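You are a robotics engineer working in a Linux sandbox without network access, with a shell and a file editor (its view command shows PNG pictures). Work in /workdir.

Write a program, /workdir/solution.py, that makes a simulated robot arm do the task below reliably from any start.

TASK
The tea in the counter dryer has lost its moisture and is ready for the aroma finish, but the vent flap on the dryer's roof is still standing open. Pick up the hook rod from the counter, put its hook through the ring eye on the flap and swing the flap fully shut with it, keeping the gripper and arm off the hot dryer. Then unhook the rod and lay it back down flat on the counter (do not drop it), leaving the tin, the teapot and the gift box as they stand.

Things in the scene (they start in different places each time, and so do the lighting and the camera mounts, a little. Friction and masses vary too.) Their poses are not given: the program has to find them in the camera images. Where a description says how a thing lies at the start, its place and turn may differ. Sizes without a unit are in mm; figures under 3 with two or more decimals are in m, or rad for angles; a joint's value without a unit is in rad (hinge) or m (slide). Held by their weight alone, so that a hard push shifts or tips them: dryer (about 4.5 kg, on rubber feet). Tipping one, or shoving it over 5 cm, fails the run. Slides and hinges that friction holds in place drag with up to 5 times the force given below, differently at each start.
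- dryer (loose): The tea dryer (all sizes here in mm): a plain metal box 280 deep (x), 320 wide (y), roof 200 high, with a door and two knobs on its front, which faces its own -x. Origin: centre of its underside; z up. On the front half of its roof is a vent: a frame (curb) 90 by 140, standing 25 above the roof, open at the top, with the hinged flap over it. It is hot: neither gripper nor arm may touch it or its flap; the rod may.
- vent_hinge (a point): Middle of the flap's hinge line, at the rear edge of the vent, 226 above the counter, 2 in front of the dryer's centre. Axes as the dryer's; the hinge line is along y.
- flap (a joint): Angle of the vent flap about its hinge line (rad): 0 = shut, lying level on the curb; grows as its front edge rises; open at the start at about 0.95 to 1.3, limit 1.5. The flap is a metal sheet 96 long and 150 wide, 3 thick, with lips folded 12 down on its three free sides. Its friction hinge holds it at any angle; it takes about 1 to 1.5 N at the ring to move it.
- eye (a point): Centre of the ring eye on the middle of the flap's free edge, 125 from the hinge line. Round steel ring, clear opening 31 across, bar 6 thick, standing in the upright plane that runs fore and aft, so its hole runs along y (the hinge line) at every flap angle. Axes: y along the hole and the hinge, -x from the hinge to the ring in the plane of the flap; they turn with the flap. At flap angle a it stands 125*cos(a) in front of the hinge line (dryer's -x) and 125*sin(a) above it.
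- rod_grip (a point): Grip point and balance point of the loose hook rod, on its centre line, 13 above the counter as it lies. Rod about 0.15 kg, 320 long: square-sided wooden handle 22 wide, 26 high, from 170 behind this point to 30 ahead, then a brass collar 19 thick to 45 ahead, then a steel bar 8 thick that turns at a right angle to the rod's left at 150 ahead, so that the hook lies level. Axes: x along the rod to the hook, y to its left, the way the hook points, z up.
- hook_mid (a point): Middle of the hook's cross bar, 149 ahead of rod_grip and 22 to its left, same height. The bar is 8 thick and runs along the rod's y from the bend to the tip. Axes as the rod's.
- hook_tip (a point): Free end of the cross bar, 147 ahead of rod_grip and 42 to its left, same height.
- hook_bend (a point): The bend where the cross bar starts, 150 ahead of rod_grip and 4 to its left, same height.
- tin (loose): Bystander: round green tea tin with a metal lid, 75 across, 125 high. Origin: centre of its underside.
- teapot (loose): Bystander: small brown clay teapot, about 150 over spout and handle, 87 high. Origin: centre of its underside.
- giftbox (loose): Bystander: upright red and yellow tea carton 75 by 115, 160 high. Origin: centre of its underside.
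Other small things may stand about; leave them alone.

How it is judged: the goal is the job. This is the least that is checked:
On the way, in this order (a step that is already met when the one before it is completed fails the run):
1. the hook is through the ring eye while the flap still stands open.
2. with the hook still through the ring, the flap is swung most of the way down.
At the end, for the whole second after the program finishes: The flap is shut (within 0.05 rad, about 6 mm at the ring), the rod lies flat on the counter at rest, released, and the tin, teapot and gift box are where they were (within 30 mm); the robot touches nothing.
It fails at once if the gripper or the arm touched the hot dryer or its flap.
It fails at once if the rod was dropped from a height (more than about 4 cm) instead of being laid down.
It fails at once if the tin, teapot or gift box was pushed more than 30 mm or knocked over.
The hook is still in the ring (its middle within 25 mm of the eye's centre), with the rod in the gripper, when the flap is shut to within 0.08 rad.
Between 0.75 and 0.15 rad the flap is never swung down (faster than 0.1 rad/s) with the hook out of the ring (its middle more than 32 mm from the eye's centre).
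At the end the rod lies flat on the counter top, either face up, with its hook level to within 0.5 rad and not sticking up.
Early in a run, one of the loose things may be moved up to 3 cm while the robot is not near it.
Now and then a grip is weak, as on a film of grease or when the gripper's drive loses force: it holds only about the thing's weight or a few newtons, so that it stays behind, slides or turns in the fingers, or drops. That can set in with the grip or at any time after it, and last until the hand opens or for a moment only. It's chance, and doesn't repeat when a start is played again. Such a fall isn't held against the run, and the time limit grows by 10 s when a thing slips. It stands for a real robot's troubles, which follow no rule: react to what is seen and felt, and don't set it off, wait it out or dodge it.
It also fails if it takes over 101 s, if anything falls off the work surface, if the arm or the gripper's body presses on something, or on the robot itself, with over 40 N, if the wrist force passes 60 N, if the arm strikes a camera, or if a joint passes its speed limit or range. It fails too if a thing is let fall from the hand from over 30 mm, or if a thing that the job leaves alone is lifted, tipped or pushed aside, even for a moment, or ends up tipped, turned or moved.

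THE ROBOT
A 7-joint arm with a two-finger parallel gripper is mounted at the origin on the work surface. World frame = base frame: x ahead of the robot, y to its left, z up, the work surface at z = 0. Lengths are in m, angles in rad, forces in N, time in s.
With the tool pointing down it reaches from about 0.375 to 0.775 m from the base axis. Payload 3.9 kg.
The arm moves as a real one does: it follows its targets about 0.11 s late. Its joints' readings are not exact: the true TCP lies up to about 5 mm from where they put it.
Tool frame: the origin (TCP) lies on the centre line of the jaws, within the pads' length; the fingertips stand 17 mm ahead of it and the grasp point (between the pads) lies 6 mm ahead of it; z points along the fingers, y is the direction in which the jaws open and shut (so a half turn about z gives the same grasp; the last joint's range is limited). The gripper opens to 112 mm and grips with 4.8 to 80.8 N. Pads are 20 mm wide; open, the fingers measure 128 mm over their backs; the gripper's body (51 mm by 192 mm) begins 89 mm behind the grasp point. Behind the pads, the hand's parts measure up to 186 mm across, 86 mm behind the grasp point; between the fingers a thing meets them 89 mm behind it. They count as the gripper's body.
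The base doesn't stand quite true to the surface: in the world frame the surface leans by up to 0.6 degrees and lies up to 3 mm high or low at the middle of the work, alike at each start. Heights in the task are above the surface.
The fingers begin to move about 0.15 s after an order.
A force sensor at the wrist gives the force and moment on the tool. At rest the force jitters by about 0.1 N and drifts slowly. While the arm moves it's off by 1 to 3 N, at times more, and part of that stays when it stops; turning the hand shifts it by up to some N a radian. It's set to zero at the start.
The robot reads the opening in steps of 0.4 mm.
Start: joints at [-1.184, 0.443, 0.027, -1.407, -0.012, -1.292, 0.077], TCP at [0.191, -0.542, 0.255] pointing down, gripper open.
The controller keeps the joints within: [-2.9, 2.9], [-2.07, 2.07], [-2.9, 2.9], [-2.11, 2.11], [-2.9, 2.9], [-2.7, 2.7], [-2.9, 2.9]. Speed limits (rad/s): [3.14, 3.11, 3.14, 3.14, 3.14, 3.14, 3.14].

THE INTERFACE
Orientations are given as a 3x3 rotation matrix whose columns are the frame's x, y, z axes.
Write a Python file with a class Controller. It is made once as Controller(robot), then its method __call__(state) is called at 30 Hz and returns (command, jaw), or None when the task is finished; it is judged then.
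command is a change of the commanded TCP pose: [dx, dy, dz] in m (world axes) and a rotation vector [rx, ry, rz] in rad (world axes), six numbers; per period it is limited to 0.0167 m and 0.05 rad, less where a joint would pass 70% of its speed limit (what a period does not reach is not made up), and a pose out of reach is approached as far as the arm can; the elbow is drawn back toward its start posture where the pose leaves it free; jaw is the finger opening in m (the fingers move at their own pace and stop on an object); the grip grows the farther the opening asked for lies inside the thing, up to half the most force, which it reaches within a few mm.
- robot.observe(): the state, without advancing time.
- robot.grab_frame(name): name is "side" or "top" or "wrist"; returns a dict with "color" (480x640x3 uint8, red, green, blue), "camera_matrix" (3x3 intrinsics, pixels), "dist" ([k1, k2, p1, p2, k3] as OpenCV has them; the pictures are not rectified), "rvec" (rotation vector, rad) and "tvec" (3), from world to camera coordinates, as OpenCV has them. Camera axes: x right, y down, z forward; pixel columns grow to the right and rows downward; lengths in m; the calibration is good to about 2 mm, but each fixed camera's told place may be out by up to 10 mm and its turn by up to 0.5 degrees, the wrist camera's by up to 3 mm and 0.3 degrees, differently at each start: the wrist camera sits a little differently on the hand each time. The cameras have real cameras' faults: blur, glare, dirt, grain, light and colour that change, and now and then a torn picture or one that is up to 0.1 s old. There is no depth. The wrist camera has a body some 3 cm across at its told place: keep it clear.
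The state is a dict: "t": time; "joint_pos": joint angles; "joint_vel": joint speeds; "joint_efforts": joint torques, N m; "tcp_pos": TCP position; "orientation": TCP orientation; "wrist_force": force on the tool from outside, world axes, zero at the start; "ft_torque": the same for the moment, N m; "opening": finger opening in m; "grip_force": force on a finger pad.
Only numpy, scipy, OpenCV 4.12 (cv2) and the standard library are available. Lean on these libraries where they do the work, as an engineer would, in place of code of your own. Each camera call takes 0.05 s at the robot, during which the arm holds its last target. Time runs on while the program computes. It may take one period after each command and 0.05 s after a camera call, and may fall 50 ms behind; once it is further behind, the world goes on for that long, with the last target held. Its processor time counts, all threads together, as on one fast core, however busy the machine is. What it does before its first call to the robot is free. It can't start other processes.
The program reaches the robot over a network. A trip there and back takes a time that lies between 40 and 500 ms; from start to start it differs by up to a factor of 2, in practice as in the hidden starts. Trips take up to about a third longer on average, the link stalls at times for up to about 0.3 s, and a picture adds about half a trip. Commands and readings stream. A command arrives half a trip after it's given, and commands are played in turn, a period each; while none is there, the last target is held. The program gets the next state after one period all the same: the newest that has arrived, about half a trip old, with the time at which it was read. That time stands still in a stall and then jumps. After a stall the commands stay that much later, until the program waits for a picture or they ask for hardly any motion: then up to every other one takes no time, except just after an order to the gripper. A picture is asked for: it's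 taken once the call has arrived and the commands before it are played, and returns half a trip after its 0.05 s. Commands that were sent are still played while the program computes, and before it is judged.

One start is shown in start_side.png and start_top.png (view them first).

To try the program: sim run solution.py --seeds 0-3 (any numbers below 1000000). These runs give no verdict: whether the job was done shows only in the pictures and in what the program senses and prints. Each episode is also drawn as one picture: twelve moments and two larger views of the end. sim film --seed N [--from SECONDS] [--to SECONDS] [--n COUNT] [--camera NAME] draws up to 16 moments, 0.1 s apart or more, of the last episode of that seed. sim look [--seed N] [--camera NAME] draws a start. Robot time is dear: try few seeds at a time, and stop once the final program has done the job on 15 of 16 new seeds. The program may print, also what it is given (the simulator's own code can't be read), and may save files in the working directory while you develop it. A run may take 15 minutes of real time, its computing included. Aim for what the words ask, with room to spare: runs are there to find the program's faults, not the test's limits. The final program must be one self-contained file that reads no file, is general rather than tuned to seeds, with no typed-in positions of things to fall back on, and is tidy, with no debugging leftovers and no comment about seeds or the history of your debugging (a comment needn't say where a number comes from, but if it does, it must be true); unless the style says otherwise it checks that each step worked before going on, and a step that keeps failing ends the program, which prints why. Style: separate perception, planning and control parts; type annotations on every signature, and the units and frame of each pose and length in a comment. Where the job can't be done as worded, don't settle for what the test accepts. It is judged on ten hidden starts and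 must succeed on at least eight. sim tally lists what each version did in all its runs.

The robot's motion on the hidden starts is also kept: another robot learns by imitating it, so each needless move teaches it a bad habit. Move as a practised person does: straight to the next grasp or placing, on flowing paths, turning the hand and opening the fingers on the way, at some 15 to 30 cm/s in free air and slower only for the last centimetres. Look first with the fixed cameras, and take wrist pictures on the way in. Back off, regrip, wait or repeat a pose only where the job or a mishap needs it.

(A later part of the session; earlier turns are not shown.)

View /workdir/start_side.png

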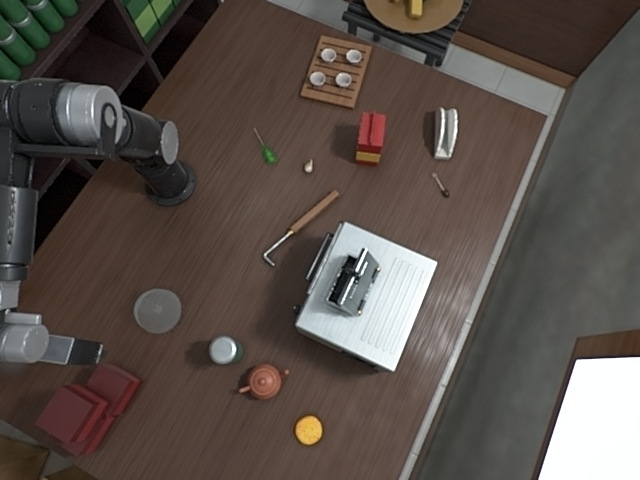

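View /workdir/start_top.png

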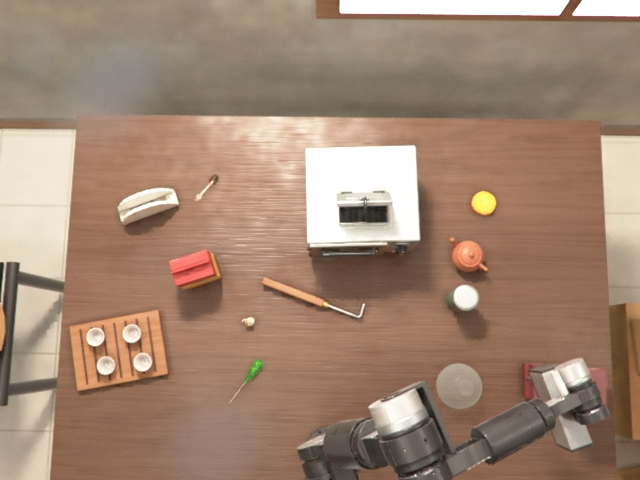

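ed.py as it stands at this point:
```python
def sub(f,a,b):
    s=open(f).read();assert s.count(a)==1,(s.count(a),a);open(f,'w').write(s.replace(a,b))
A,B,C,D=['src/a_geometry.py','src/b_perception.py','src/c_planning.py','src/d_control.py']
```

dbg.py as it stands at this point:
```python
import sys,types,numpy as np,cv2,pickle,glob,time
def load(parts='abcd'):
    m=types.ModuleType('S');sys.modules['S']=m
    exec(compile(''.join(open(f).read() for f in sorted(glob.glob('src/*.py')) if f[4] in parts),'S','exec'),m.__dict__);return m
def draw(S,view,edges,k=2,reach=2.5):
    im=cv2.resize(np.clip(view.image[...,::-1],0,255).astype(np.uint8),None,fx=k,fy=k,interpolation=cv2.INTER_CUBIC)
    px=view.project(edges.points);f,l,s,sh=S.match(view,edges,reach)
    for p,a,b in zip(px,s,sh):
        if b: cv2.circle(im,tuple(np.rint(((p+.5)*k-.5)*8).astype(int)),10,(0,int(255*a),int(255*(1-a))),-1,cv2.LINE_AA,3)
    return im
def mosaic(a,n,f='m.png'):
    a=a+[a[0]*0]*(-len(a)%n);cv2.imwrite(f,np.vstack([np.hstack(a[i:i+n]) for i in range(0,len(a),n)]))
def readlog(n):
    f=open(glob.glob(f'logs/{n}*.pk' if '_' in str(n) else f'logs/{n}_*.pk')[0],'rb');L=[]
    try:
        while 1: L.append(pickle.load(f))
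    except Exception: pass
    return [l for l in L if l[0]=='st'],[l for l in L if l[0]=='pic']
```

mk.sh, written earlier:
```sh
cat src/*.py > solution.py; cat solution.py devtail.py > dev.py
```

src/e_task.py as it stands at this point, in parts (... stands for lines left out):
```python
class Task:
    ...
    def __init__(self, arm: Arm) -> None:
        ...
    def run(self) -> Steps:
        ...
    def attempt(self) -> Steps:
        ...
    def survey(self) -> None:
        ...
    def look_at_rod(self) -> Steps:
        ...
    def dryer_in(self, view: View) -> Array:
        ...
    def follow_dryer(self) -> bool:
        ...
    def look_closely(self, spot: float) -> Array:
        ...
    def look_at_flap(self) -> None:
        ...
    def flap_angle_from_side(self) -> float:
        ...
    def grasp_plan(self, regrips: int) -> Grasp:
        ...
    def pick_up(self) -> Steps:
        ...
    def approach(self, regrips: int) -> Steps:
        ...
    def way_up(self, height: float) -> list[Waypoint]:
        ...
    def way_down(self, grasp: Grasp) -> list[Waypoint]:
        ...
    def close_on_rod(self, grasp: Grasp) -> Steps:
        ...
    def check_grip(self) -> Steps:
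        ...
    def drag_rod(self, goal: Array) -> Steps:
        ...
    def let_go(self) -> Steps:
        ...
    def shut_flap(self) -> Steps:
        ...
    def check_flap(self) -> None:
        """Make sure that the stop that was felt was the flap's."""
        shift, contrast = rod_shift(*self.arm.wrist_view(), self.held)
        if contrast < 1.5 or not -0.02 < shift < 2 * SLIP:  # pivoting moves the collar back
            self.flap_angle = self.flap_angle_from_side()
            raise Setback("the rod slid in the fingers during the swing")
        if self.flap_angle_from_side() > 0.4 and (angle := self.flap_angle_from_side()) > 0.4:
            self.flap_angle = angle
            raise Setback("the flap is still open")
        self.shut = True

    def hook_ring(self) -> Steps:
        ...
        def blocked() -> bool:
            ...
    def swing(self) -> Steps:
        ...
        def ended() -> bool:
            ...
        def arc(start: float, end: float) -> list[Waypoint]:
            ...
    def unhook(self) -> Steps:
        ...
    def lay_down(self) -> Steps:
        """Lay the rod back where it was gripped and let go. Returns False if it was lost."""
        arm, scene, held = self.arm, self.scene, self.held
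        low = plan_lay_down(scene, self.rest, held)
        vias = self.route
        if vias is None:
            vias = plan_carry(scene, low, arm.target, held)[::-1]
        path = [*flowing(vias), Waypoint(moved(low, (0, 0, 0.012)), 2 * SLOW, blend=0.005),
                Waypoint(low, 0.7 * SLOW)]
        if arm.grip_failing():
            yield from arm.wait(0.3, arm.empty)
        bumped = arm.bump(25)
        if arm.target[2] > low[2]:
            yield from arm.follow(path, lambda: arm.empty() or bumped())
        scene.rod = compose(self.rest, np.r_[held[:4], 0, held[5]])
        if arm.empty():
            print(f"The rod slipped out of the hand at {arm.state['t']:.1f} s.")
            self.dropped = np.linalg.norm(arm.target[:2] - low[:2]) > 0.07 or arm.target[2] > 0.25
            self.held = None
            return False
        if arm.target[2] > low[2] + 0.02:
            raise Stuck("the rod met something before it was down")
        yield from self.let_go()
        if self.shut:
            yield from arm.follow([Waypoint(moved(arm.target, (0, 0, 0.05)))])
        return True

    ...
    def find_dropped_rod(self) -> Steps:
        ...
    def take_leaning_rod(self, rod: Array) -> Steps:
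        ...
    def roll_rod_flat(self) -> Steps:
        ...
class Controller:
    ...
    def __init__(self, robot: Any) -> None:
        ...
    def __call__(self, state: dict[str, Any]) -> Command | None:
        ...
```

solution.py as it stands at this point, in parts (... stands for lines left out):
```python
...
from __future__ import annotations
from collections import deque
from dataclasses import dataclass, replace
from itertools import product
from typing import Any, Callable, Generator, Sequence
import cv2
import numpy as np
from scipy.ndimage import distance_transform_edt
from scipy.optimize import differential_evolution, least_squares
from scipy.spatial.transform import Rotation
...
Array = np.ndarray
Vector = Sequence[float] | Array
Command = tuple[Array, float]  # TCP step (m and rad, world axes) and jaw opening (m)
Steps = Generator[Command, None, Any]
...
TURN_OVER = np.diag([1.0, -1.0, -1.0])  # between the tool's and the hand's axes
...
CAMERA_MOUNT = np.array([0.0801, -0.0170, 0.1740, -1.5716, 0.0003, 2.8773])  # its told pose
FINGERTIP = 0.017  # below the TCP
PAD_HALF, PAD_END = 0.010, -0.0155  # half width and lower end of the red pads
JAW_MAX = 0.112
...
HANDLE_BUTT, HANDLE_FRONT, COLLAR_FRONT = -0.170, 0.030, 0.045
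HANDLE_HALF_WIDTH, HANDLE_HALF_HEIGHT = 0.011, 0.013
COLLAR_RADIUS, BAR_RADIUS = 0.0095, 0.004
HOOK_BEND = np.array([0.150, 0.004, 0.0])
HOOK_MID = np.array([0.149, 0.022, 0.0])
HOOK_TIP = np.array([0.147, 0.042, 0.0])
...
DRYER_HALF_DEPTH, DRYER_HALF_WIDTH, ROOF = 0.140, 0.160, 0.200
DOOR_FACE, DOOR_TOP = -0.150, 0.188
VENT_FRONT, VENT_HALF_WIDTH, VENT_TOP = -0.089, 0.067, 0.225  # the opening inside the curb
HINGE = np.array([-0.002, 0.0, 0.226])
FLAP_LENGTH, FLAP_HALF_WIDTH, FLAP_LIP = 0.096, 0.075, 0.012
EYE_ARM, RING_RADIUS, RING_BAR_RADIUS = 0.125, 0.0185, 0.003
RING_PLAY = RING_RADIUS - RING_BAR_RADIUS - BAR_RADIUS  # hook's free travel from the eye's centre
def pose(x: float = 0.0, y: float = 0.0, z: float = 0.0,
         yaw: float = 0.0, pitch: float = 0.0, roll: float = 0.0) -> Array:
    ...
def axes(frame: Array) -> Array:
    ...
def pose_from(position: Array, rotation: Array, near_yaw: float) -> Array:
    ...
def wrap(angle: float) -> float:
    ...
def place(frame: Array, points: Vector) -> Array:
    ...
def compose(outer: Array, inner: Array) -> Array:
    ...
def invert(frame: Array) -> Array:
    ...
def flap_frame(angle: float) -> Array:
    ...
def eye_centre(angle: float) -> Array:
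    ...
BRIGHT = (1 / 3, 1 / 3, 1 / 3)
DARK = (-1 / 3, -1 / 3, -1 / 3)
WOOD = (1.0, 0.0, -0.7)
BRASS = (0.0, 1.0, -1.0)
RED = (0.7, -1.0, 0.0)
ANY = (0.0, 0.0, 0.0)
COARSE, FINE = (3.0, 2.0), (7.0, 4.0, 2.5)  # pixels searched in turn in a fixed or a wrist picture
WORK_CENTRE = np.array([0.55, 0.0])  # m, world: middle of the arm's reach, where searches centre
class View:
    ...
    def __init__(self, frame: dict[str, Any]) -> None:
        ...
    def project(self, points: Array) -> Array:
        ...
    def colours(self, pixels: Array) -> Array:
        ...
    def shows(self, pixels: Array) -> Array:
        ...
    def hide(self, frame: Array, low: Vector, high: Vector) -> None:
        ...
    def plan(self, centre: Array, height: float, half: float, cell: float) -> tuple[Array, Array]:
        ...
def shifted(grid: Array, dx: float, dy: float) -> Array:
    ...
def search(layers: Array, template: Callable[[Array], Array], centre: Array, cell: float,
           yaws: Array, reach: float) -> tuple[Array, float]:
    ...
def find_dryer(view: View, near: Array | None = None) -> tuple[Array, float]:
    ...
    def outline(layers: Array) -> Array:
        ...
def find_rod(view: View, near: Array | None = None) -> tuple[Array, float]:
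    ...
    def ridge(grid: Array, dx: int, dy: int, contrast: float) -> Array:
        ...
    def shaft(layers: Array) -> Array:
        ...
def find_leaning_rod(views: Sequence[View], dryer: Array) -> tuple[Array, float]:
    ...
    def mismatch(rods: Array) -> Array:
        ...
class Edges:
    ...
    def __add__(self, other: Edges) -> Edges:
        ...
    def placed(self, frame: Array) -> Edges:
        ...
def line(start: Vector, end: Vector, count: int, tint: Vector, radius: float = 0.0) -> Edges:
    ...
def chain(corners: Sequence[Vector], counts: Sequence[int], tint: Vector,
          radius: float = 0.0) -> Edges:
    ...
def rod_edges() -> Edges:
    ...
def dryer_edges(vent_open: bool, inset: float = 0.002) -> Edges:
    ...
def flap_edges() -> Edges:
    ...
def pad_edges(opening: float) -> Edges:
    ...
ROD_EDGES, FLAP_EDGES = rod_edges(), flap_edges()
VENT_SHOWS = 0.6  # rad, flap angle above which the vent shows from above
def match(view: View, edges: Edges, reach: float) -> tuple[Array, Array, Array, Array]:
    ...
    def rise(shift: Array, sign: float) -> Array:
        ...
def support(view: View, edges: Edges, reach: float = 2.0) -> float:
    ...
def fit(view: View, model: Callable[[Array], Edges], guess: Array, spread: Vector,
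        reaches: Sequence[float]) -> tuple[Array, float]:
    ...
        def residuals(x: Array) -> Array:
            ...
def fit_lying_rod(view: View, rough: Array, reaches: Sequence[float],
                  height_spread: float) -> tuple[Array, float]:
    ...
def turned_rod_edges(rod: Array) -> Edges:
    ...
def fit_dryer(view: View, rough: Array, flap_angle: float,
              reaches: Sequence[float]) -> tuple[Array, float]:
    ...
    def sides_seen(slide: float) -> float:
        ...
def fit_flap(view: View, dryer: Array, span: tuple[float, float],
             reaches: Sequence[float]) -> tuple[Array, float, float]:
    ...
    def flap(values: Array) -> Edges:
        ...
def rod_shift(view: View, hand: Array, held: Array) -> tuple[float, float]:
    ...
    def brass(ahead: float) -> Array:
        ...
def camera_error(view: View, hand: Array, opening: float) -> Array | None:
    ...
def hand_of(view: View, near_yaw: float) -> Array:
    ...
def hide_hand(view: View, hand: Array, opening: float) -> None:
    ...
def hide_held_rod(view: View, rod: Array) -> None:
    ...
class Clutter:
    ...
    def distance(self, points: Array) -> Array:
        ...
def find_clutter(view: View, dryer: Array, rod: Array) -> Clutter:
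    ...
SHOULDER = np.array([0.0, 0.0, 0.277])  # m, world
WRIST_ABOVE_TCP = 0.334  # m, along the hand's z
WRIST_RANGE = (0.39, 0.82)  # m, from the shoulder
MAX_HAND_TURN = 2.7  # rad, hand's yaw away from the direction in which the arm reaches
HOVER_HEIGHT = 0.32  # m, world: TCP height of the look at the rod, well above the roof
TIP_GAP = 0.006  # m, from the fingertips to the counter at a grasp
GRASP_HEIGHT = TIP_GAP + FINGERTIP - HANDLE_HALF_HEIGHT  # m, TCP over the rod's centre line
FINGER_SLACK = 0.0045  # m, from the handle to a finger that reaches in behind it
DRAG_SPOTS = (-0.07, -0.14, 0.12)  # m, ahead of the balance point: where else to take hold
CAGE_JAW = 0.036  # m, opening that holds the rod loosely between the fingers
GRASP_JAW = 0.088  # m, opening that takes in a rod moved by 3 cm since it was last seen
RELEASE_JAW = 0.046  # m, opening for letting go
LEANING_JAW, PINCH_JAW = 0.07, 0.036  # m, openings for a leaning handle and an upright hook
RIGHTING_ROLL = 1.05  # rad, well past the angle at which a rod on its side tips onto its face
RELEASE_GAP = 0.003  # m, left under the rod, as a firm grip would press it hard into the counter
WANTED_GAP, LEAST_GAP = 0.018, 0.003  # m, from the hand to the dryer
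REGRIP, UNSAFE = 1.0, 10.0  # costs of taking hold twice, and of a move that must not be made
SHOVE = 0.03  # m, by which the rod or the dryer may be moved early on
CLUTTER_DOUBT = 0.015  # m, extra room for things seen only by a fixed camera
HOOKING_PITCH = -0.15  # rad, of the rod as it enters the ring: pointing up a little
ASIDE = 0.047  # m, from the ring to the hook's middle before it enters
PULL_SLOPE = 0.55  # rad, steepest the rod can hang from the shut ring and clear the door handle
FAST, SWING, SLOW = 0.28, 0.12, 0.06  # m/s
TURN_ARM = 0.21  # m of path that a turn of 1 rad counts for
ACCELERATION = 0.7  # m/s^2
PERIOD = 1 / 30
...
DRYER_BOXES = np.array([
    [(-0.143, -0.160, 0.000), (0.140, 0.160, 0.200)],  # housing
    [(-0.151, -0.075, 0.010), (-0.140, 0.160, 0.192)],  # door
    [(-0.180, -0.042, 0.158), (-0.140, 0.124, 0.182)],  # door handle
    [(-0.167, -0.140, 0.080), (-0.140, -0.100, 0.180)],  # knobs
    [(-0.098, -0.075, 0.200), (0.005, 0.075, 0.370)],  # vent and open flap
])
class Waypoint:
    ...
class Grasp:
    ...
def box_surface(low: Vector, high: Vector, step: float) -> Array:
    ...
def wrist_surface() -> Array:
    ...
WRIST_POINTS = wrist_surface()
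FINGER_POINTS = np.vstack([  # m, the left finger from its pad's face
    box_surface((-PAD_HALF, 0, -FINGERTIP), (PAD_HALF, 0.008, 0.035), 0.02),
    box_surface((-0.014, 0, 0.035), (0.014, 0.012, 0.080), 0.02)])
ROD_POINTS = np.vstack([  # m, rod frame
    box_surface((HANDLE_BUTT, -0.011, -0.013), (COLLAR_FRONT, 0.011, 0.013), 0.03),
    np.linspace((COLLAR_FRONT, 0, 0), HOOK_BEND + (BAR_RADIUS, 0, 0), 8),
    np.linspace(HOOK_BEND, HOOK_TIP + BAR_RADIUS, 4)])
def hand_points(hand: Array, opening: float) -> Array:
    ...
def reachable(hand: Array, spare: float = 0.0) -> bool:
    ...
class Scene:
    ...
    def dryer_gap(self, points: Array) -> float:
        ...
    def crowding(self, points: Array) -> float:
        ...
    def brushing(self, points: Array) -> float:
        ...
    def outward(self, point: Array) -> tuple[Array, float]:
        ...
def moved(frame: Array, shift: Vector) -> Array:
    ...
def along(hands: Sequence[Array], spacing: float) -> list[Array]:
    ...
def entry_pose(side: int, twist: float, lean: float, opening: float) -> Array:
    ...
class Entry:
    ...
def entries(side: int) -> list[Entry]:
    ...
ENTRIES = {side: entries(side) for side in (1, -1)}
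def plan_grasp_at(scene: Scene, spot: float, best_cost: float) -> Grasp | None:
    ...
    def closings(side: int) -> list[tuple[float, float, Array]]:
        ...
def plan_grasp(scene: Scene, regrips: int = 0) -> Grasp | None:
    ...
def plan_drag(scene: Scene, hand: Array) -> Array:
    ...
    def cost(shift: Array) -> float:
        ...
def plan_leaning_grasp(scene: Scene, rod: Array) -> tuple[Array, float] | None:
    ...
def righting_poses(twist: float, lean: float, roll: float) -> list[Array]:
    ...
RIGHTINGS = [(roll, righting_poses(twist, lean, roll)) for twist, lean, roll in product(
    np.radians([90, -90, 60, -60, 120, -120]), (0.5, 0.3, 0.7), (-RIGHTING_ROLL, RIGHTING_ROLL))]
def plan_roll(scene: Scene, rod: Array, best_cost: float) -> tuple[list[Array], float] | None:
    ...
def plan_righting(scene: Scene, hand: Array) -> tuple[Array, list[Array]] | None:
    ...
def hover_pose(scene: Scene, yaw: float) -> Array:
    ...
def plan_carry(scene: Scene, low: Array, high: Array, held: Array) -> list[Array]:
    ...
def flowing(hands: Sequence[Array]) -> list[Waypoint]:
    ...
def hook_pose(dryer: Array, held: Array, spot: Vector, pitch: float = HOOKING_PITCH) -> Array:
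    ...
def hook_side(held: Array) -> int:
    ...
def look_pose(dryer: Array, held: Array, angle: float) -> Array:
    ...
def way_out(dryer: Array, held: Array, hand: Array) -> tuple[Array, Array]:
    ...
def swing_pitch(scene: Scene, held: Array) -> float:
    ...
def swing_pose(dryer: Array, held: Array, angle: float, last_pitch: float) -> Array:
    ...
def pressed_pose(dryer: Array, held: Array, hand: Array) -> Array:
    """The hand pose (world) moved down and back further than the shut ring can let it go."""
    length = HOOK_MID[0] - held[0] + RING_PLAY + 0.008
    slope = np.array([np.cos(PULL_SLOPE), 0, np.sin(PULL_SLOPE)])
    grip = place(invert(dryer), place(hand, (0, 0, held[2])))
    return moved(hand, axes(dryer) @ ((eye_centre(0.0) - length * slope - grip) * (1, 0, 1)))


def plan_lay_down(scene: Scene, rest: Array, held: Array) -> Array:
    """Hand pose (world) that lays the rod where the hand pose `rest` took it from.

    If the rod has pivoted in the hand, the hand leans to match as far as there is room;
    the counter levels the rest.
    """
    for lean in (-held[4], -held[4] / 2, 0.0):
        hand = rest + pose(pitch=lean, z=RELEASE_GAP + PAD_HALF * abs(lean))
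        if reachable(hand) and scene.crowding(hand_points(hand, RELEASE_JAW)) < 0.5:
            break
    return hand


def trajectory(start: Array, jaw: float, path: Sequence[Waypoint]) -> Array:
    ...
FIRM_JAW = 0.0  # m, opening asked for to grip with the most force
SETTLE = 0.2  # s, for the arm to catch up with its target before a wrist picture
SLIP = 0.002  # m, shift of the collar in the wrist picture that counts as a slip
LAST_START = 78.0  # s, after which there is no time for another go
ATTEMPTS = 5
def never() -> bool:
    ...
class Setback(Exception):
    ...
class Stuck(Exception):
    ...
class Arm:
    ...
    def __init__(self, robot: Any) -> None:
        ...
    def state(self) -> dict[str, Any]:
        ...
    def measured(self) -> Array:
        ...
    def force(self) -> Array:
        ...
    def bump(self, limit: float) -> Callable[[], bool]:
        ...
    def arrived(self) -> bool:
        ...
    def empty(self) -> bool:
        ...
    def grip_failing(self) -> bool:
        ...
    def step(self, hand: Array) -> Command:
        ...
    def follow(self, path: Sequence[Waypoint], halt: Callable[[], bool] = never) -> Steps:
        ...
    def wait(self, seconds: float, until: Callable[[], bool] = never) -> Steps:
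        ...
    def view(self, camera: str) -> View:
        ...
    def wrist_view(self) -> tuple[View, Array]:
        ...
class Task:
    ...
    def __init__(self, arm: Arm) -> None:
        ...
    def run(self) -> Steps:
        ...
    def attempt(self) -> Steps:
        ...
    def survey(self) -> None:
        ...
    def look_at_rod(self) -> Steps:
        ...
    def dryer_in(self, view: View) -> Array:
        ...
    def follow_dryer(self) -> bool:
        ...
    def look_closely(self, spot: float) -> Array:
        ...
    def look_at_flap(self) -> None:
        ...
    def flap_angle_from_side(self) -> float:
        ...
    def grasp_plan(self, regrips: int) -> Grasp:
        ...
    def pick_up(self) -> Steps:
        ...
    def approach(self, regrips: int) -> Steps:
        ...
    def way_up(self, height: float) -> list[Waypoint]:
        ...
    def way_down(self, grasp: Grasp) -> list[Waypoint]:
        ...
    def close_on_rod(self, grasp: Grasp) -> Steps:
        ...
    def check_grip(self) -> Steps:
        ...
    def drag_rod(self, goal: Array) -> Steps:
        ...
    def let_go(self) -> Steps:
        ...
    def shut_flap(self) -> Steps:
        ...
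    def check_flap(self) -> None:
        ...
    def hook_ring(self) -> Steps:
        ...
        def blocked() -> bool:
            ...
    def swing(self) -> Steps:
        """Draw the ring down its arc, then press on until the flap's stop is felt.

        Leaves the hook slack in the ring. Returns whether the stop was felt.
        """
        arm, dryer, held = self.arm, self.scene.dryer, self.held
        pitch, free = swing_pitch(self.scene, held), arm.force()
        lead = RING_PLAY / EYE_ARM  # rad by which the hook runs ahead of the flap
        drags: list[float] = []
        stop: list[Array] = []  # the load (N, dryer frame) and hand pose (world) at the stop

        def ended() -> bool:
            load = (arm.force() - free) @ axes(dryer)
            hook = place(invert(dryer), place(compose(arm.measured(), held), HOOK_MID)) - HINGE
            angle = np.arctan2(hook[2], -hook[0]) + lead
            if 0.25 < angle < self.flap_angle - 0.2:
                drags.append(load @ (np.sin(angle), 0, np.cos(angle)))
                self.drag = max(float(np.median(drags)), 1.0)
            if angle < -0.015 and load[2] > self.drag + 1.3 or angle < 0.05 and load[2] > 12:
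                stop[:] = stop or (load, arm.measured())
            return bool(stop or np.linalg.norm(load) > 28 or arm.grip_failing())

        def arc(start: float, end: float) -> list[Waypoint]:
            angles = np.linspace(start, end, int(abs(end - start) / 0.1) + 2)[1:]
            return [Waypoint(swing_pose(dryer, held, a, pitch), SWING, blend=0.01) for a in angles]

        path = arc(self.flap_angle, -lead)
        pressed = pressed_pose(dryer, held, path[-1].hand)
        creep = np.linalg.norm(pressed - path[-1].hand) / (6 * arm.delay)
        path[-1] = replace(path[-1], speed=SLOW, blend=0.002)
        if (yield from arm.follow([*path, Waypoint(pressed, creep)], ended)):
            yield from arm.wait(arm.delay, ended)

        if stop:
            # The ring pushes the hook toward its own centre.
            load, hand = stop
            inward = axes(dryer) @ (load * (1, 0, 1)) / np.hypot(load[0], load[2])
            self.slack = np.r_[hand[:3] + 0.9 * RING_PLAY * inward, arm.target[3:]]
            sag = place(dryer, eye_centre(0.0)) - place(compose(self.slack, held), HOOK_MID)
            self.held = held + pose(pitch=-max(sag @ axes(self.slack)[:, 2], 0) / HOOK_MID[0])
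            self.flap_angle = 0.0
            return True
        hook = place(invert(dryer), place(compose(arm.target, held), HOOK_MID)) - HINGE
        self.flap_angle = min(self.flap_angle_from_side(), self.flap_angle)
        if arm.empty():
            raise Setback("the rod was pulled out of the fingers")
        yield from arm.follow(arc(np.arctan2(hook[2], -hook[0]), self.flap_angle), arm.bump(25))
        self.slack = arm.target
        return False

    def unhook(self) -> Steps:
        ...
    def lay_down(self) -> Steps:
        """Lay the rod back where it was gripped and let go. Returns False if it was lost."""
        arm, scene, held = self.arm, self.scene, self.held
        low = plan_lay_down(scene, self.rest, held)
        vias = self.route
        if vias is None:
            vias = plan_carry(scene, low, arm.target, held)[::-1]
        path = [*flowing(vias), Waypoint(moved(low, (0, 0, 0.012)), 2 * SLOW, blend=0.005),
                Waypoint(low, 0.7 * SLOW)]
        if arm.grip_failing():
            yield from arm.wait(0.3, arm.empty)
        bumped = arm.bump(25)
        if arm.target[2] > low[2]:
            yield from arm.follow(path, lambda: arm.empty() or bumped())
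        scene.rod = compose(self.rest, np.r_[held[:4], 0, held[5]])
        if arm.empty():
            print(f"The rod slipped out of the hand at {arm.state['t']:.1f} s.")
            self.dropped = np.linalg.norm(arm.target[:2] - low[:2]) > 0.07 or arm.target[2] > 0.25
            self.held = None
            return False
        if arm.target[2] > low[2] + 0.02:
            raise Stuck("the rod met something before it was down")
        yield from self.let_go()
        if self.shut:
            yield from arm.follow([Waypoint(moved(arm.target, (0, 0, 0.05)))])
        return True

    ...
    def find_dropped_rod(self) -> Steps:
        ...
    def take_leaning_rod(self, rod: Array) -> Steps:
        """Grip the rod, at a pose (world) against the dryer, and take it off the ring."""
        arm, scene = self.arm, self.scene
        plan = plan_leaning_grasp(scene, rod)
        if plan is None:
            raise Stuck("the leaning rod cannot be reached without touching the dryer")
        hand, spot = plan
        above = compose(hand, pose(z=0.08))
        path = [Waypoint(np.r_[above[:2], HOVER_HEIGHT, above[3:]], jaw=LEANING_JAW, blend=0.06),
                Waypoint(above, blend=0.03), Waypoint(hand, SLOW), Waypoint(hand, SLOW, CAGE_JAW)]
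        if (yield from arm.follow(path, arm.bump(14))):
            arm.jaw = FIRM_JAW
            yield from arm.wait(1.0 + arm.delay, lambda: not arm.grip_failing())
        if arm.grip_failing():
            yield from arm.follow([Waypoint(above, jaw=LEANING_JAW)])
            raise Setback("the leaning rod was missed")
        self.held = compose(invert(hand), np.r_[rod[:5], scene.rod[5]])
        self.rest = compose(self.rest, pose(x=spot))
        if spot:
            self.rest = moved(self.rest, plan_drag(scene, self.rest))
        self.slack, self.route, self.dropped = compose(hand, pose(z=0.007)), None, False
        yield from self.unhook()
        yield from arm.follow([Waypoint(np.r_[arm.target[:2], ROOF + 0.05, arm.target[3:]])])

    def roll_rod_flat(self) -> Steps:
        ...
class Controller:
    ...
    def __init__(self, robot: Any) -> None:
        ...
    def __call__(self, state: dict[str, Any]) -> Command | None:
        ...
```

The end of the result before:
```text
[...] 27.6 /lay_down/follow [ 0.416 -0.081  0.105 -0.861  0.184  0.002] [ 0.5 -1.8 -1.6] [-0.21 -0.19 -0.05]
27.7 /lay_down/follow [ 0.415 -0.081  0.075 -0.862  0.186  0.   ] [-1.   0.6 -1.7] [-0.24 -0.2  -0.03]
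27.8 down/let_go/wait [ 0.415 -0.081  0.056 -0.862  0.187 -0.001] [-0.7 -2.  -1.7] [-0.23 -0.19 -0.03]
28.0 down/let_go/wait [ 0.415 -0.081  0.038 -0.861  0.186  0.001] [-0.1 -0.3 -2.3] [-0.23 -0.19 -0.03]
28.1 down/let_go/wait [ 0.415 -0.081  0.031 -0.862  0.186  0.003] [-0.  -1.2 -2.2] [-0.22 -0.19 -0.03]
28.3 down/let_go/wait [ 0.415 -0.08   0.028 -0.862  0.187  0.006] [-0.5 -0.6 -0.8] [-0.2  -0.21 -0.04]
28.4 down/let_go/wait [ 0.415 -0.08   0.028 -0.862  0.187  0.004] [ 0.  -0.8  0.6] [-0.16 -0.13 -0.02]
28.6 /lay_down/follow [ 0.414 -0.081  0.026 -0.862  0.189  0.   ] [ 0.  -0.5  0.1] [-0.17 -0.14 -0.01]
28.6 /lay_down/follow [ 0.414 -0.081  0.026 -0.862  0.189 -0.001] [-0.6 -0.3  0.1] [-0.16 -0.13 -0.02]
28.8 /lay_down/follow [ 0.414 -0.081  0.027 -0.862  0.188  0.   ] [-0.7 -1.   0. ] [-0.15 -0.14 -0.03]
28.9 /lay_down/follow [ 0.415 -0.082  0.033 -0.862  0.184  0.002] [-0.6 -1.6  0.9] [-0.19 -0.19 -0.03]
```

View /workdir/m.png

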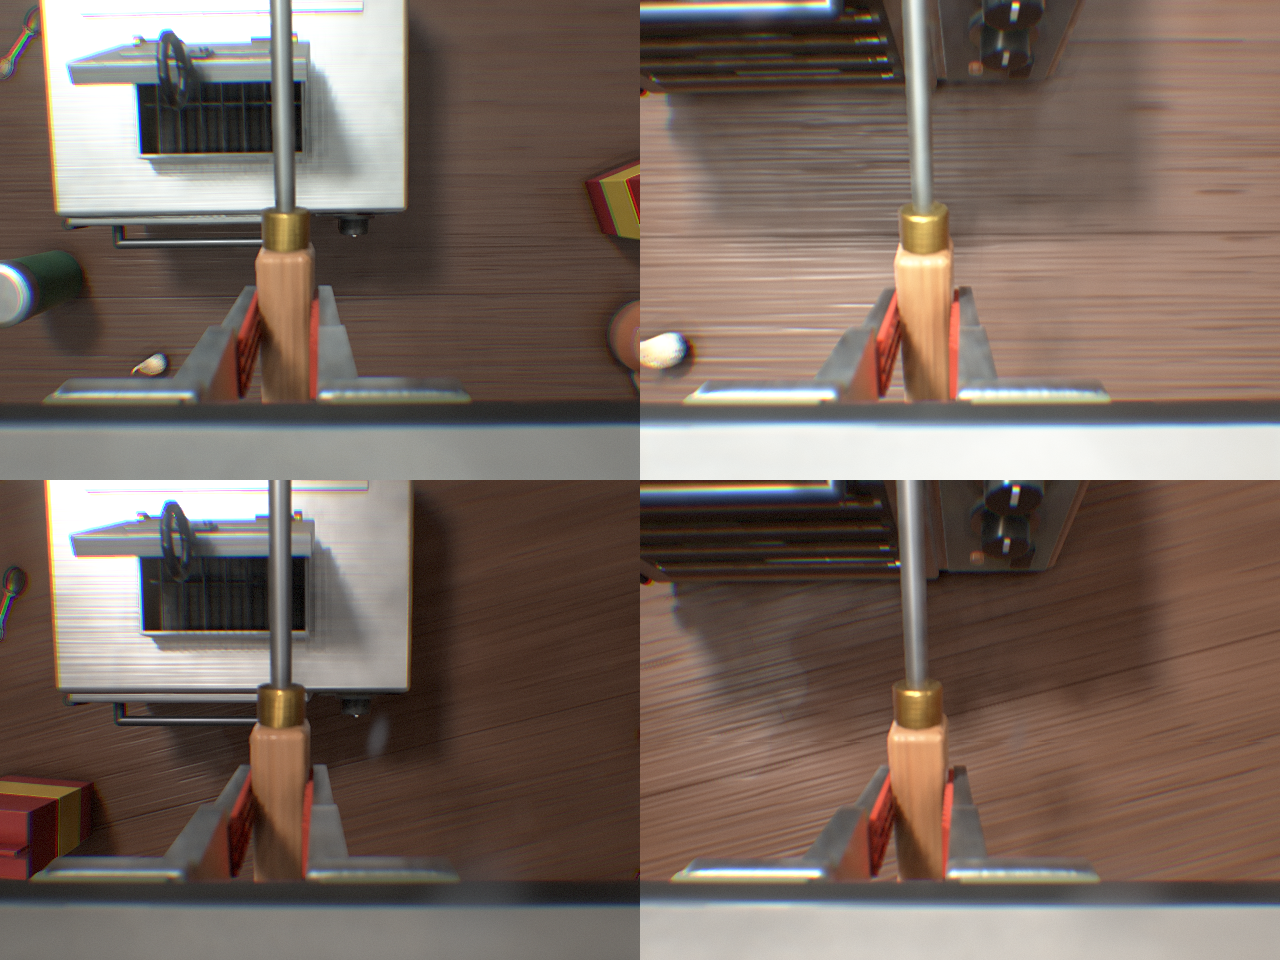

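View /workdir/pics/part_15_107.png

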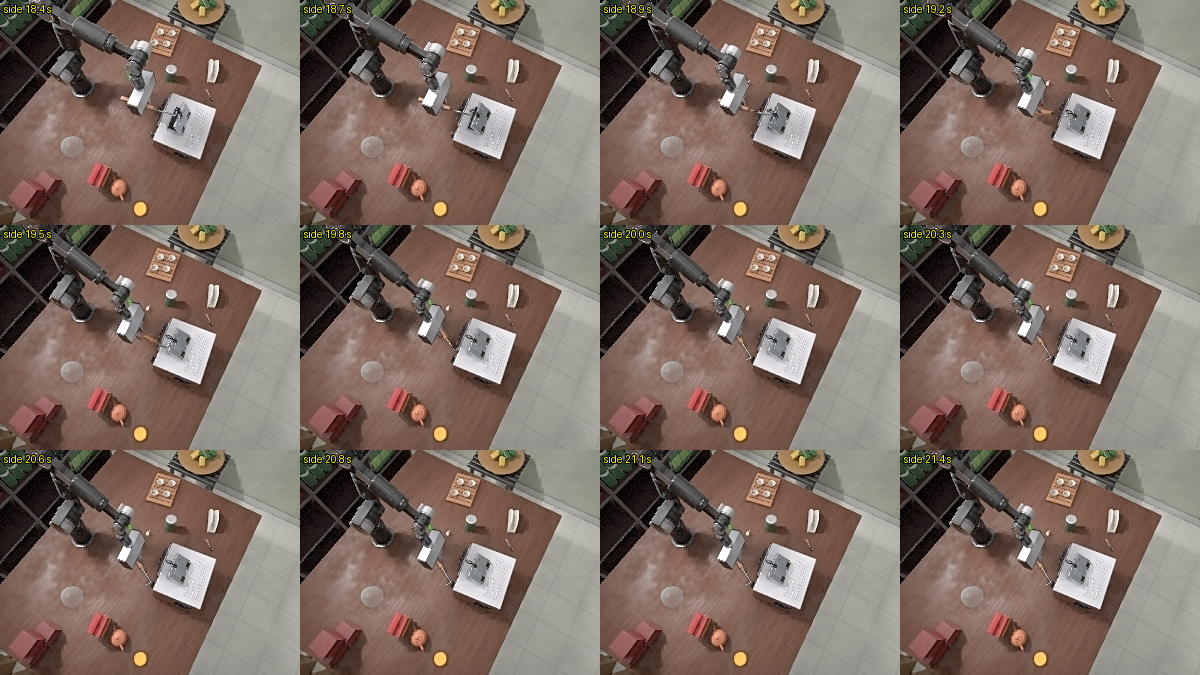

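```bash
cd /workdir && python3 - <<'E'
from ed import *
T='src/e_task.py'
sub(T,"        if contrast < 1.5 or not -0.02 < shift < 2 * SLIP:  # pivoting moves the collar back\n","        if contrast < 1.5 or abs(shift) > 4 * SLIP:  # a firm grip also gives a little in the swing\n")
sub(T,"self.dropped = np.linalg.norm(arm.target[:2] - low[:2]) > 0.07 or arm.target[2] > 0.25\n            self.held = None\n","""x, y, height = arm.state["tcp_pos"] - low[:3]
            self.held, self.dropped = None, np.hypot(x, y) > 0.05 or height > 0.2
""")
from dbg import *
st,p=readlog('21_11211');t=[x for x in p if x[1]!='wrist'];print([(x[1],round(x[3]['t'],1)) for x in t])
s=[x for x in t if x[1]=='side'];im=cv2.imread('pics/film_27_107.png')
a=[x[2]['color'][...,::-1] for x in (s[0],s[-2])]+[cv2.resize(im[450:675,900:],(640,480))]
mosaic([cv2.resize(x[90:330,180:420],None,fx=2.5,fy=2.5,interpolation=cv2.INTER_CUBIC) for x in a],3)
E
sh mk.sh
```

View /workdir/m.png

```text
[('side', 0.4), ('top', 1.1), ('side', 4.7), ('side', 8.5), ('side', 19.9), ('side', 20.6), ('top', 21.6), ('side', 26.0), ('side', 45.9)]
```

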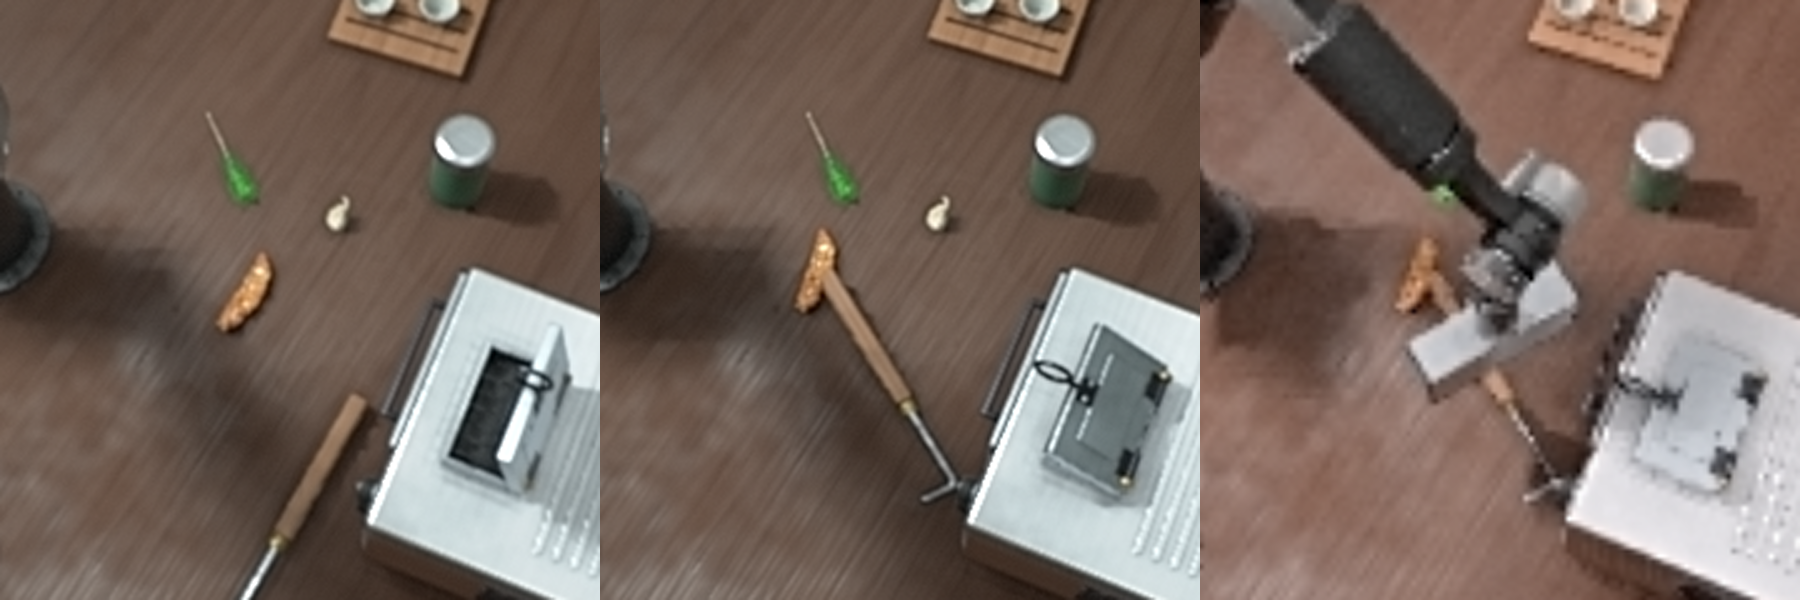

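```bash
cd /workdir && python3 - <<'E'
from ed import *
T='src/e_task.py'
sub(T,'''        if spot:
            self.rest = moved(self.rest, plan_drag(scene, self.rest))
''','')
sub(T,'''        low = plan_lay_down(scene, self.rest, held)
        vias = self.route
''','''        scene.rod = compose(self.rest, np.r_[held[:4], 0, held[5]])
        if self.route is None and cramped(scene, self.rest):
            shift = plan_drag(scene, self.rest)
            self.rest, scene.rod = moved(self.rest, shift), moved(scene.rod, shift)
        low = plan_lay_down(scene, self.rest, held)
        vias = self.route
''')
sub(T,'''        scene.rod = compose(self.rest, np.r_[held[:4], 0, held[5]])
        if arm.empty():''','''        if arm.empty():''')
sub(T,"Lay the rod back where it was gripped and let go. Returns False if it was lost.","Lay the rod down where it was gripped, or near by. Returns False if it was lost.")
sub(C,'''def plan_lay_down(''','''def cramped(scene: Scene, hand: Array) -> bool:
    """Whether the rod where it lies, or a hand (pose, world) on it, has too little room."""
    rod = place(scene.rod, ROD_POINTS)
    return (scene.brushing(rod) > 0.6 or scene.dryer_gap(rod) < LEAST_GAP
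            or scene.crowding(hand_points(hand, RELEASE_JAW)) > 0.6)


def plan_lay_down(''')
E
sh mk.sh; awk 'length>100' solution.py; for s in 200 201 202 203; do sim run solution.py --seeds $s --film > f$s.txt & done; wait; cat f20[0-3].txt
```

```text
seed 200: ran (23.12 s, 0.92 s of it while the program computed)
  peaks (forces smoothed over 0.04 s; joint_speed as a share of its limit): {'wrist_N': 4.3, 'joint_speed': 0.41}
  printed:
    Done: the flap is shut and the rod lies on the counter.
seed 200 drawn, picture: /workdir/pics/film_32_200.png
1 run
seed 201: ran (27.73 s, 0.95 s of it while the program computed)
  peaks (forces smoothed over 0.04 s; joint_speed as a share of its limit): {'wrist_N': 3.47, 'joint_speed': 0.47}
  printed:
    Done: the flap is shut and the rod lies on the counter.
seed 201 drawn, picture: /workdir/pics/film_29_201.png
1 run
seed 202: ran (32.33 s, 1.15 s of it while the program computed)
  peaks (forces smoothed over 0.04 s; joint_speed as a share of its limit): {'wrist_N': 15.84, 'joint_speed': 0.52}
  printed:
    Done: the flap is shut and the rod lies on the counter.
seed 202 drawn, picture: /workdir/pics/film_31_202.png
1 run
seed 203: ran (24.33 s, 0.94 s of it while the program computed)
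  peaks (forces smoothed over 0.04 s; joint_speed as a share of its limit): {'wrist_N': 4.17, 'joint_speed': 0.45}
  printed:
    Done: the flap is shut and the rod lies on the counter.
seed 203 drawn, picture: /workdir/pics/film_30_203.png
1 run
```

View /workdir/pics/film_31_202.png

```bash
cd /workdir && cat > ends.py <<'E'
from dbg import *
o=[]
for s in sys.argv[1:]:
    im=cv2.imread(sorted(glob.glob(f'pics/film_*_{s}.png'),key=lambda f:int(f.split('_')[1]))[-1])
    c=lambda x:cv2.resize(x[30:200,70:270],(529,450),interpolation=cv2.INTER_CUBIC)
    o.append(cv2.putText(np.hstack([c(im[:225,:300]),c(im[450:675,900:]),im[675:1125]]),s,(5,30),0,1,(0,255,255),2))
cv2.imwrite('m.png',cv2.resize(np.vstack(o),None,fx=.85,fy=.85,interpolation=cv2.INTER_AREA))
E
python3 ends.py 200 201 202 203; sim tally | tail -2
```

View /workdir/m.png

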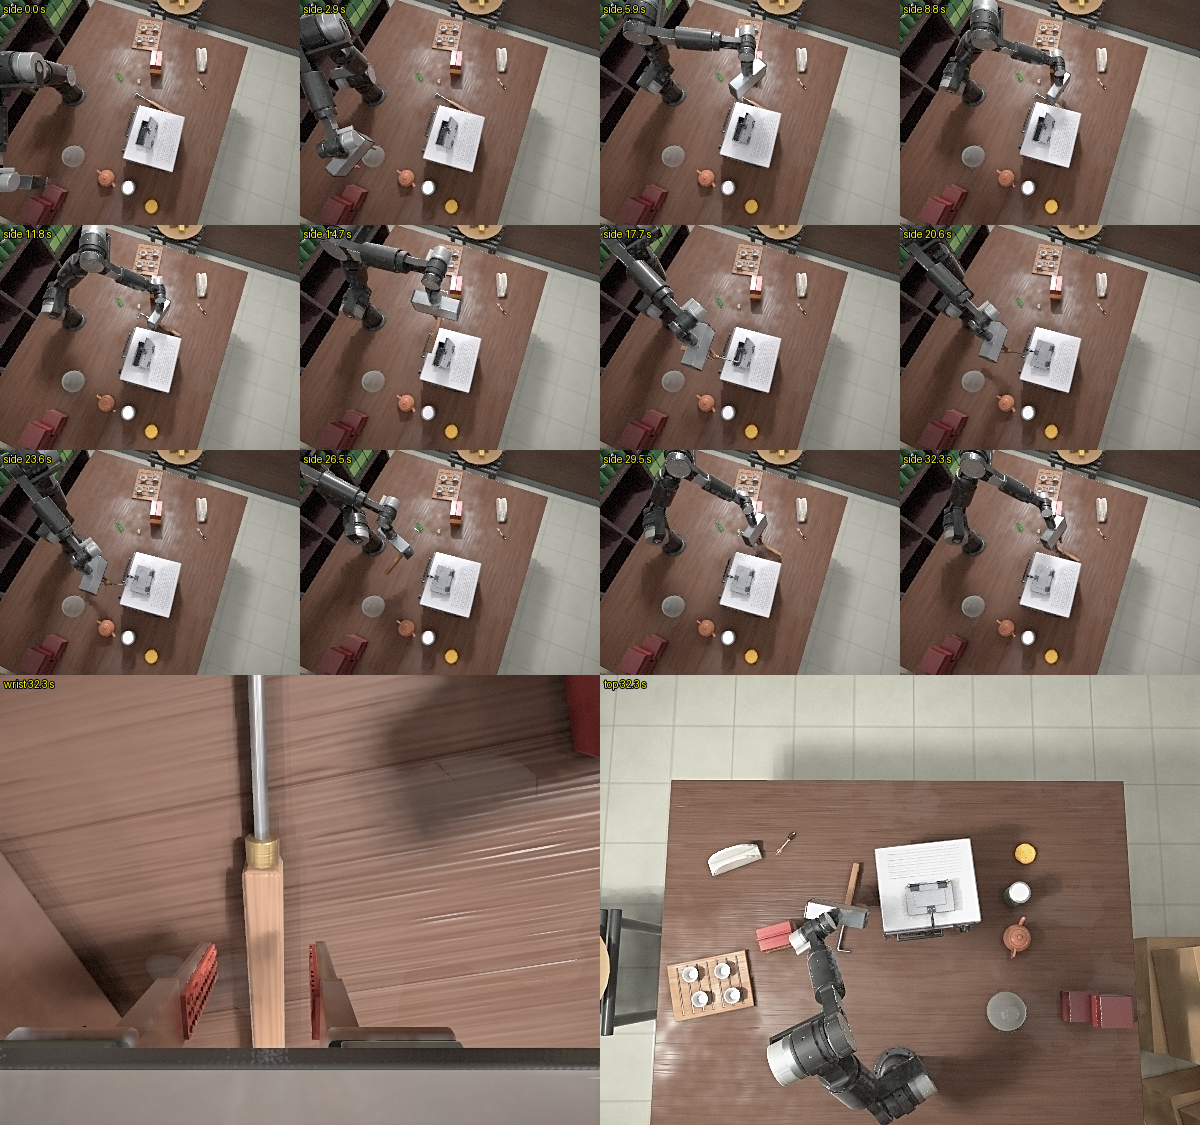

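```text
version 19, dev_b.py: 1 runs, on seeds 107; peak wrist force 7 N, highest fall 49 mm, largest shift of a thing to be left alone 67 mm
version 20, solution.py as it stands: 4 runs, on seeds 200-203; peak wrist force 16 N, highest fall 1 mm, largest shift of a thing to be left alone 0 mm
```

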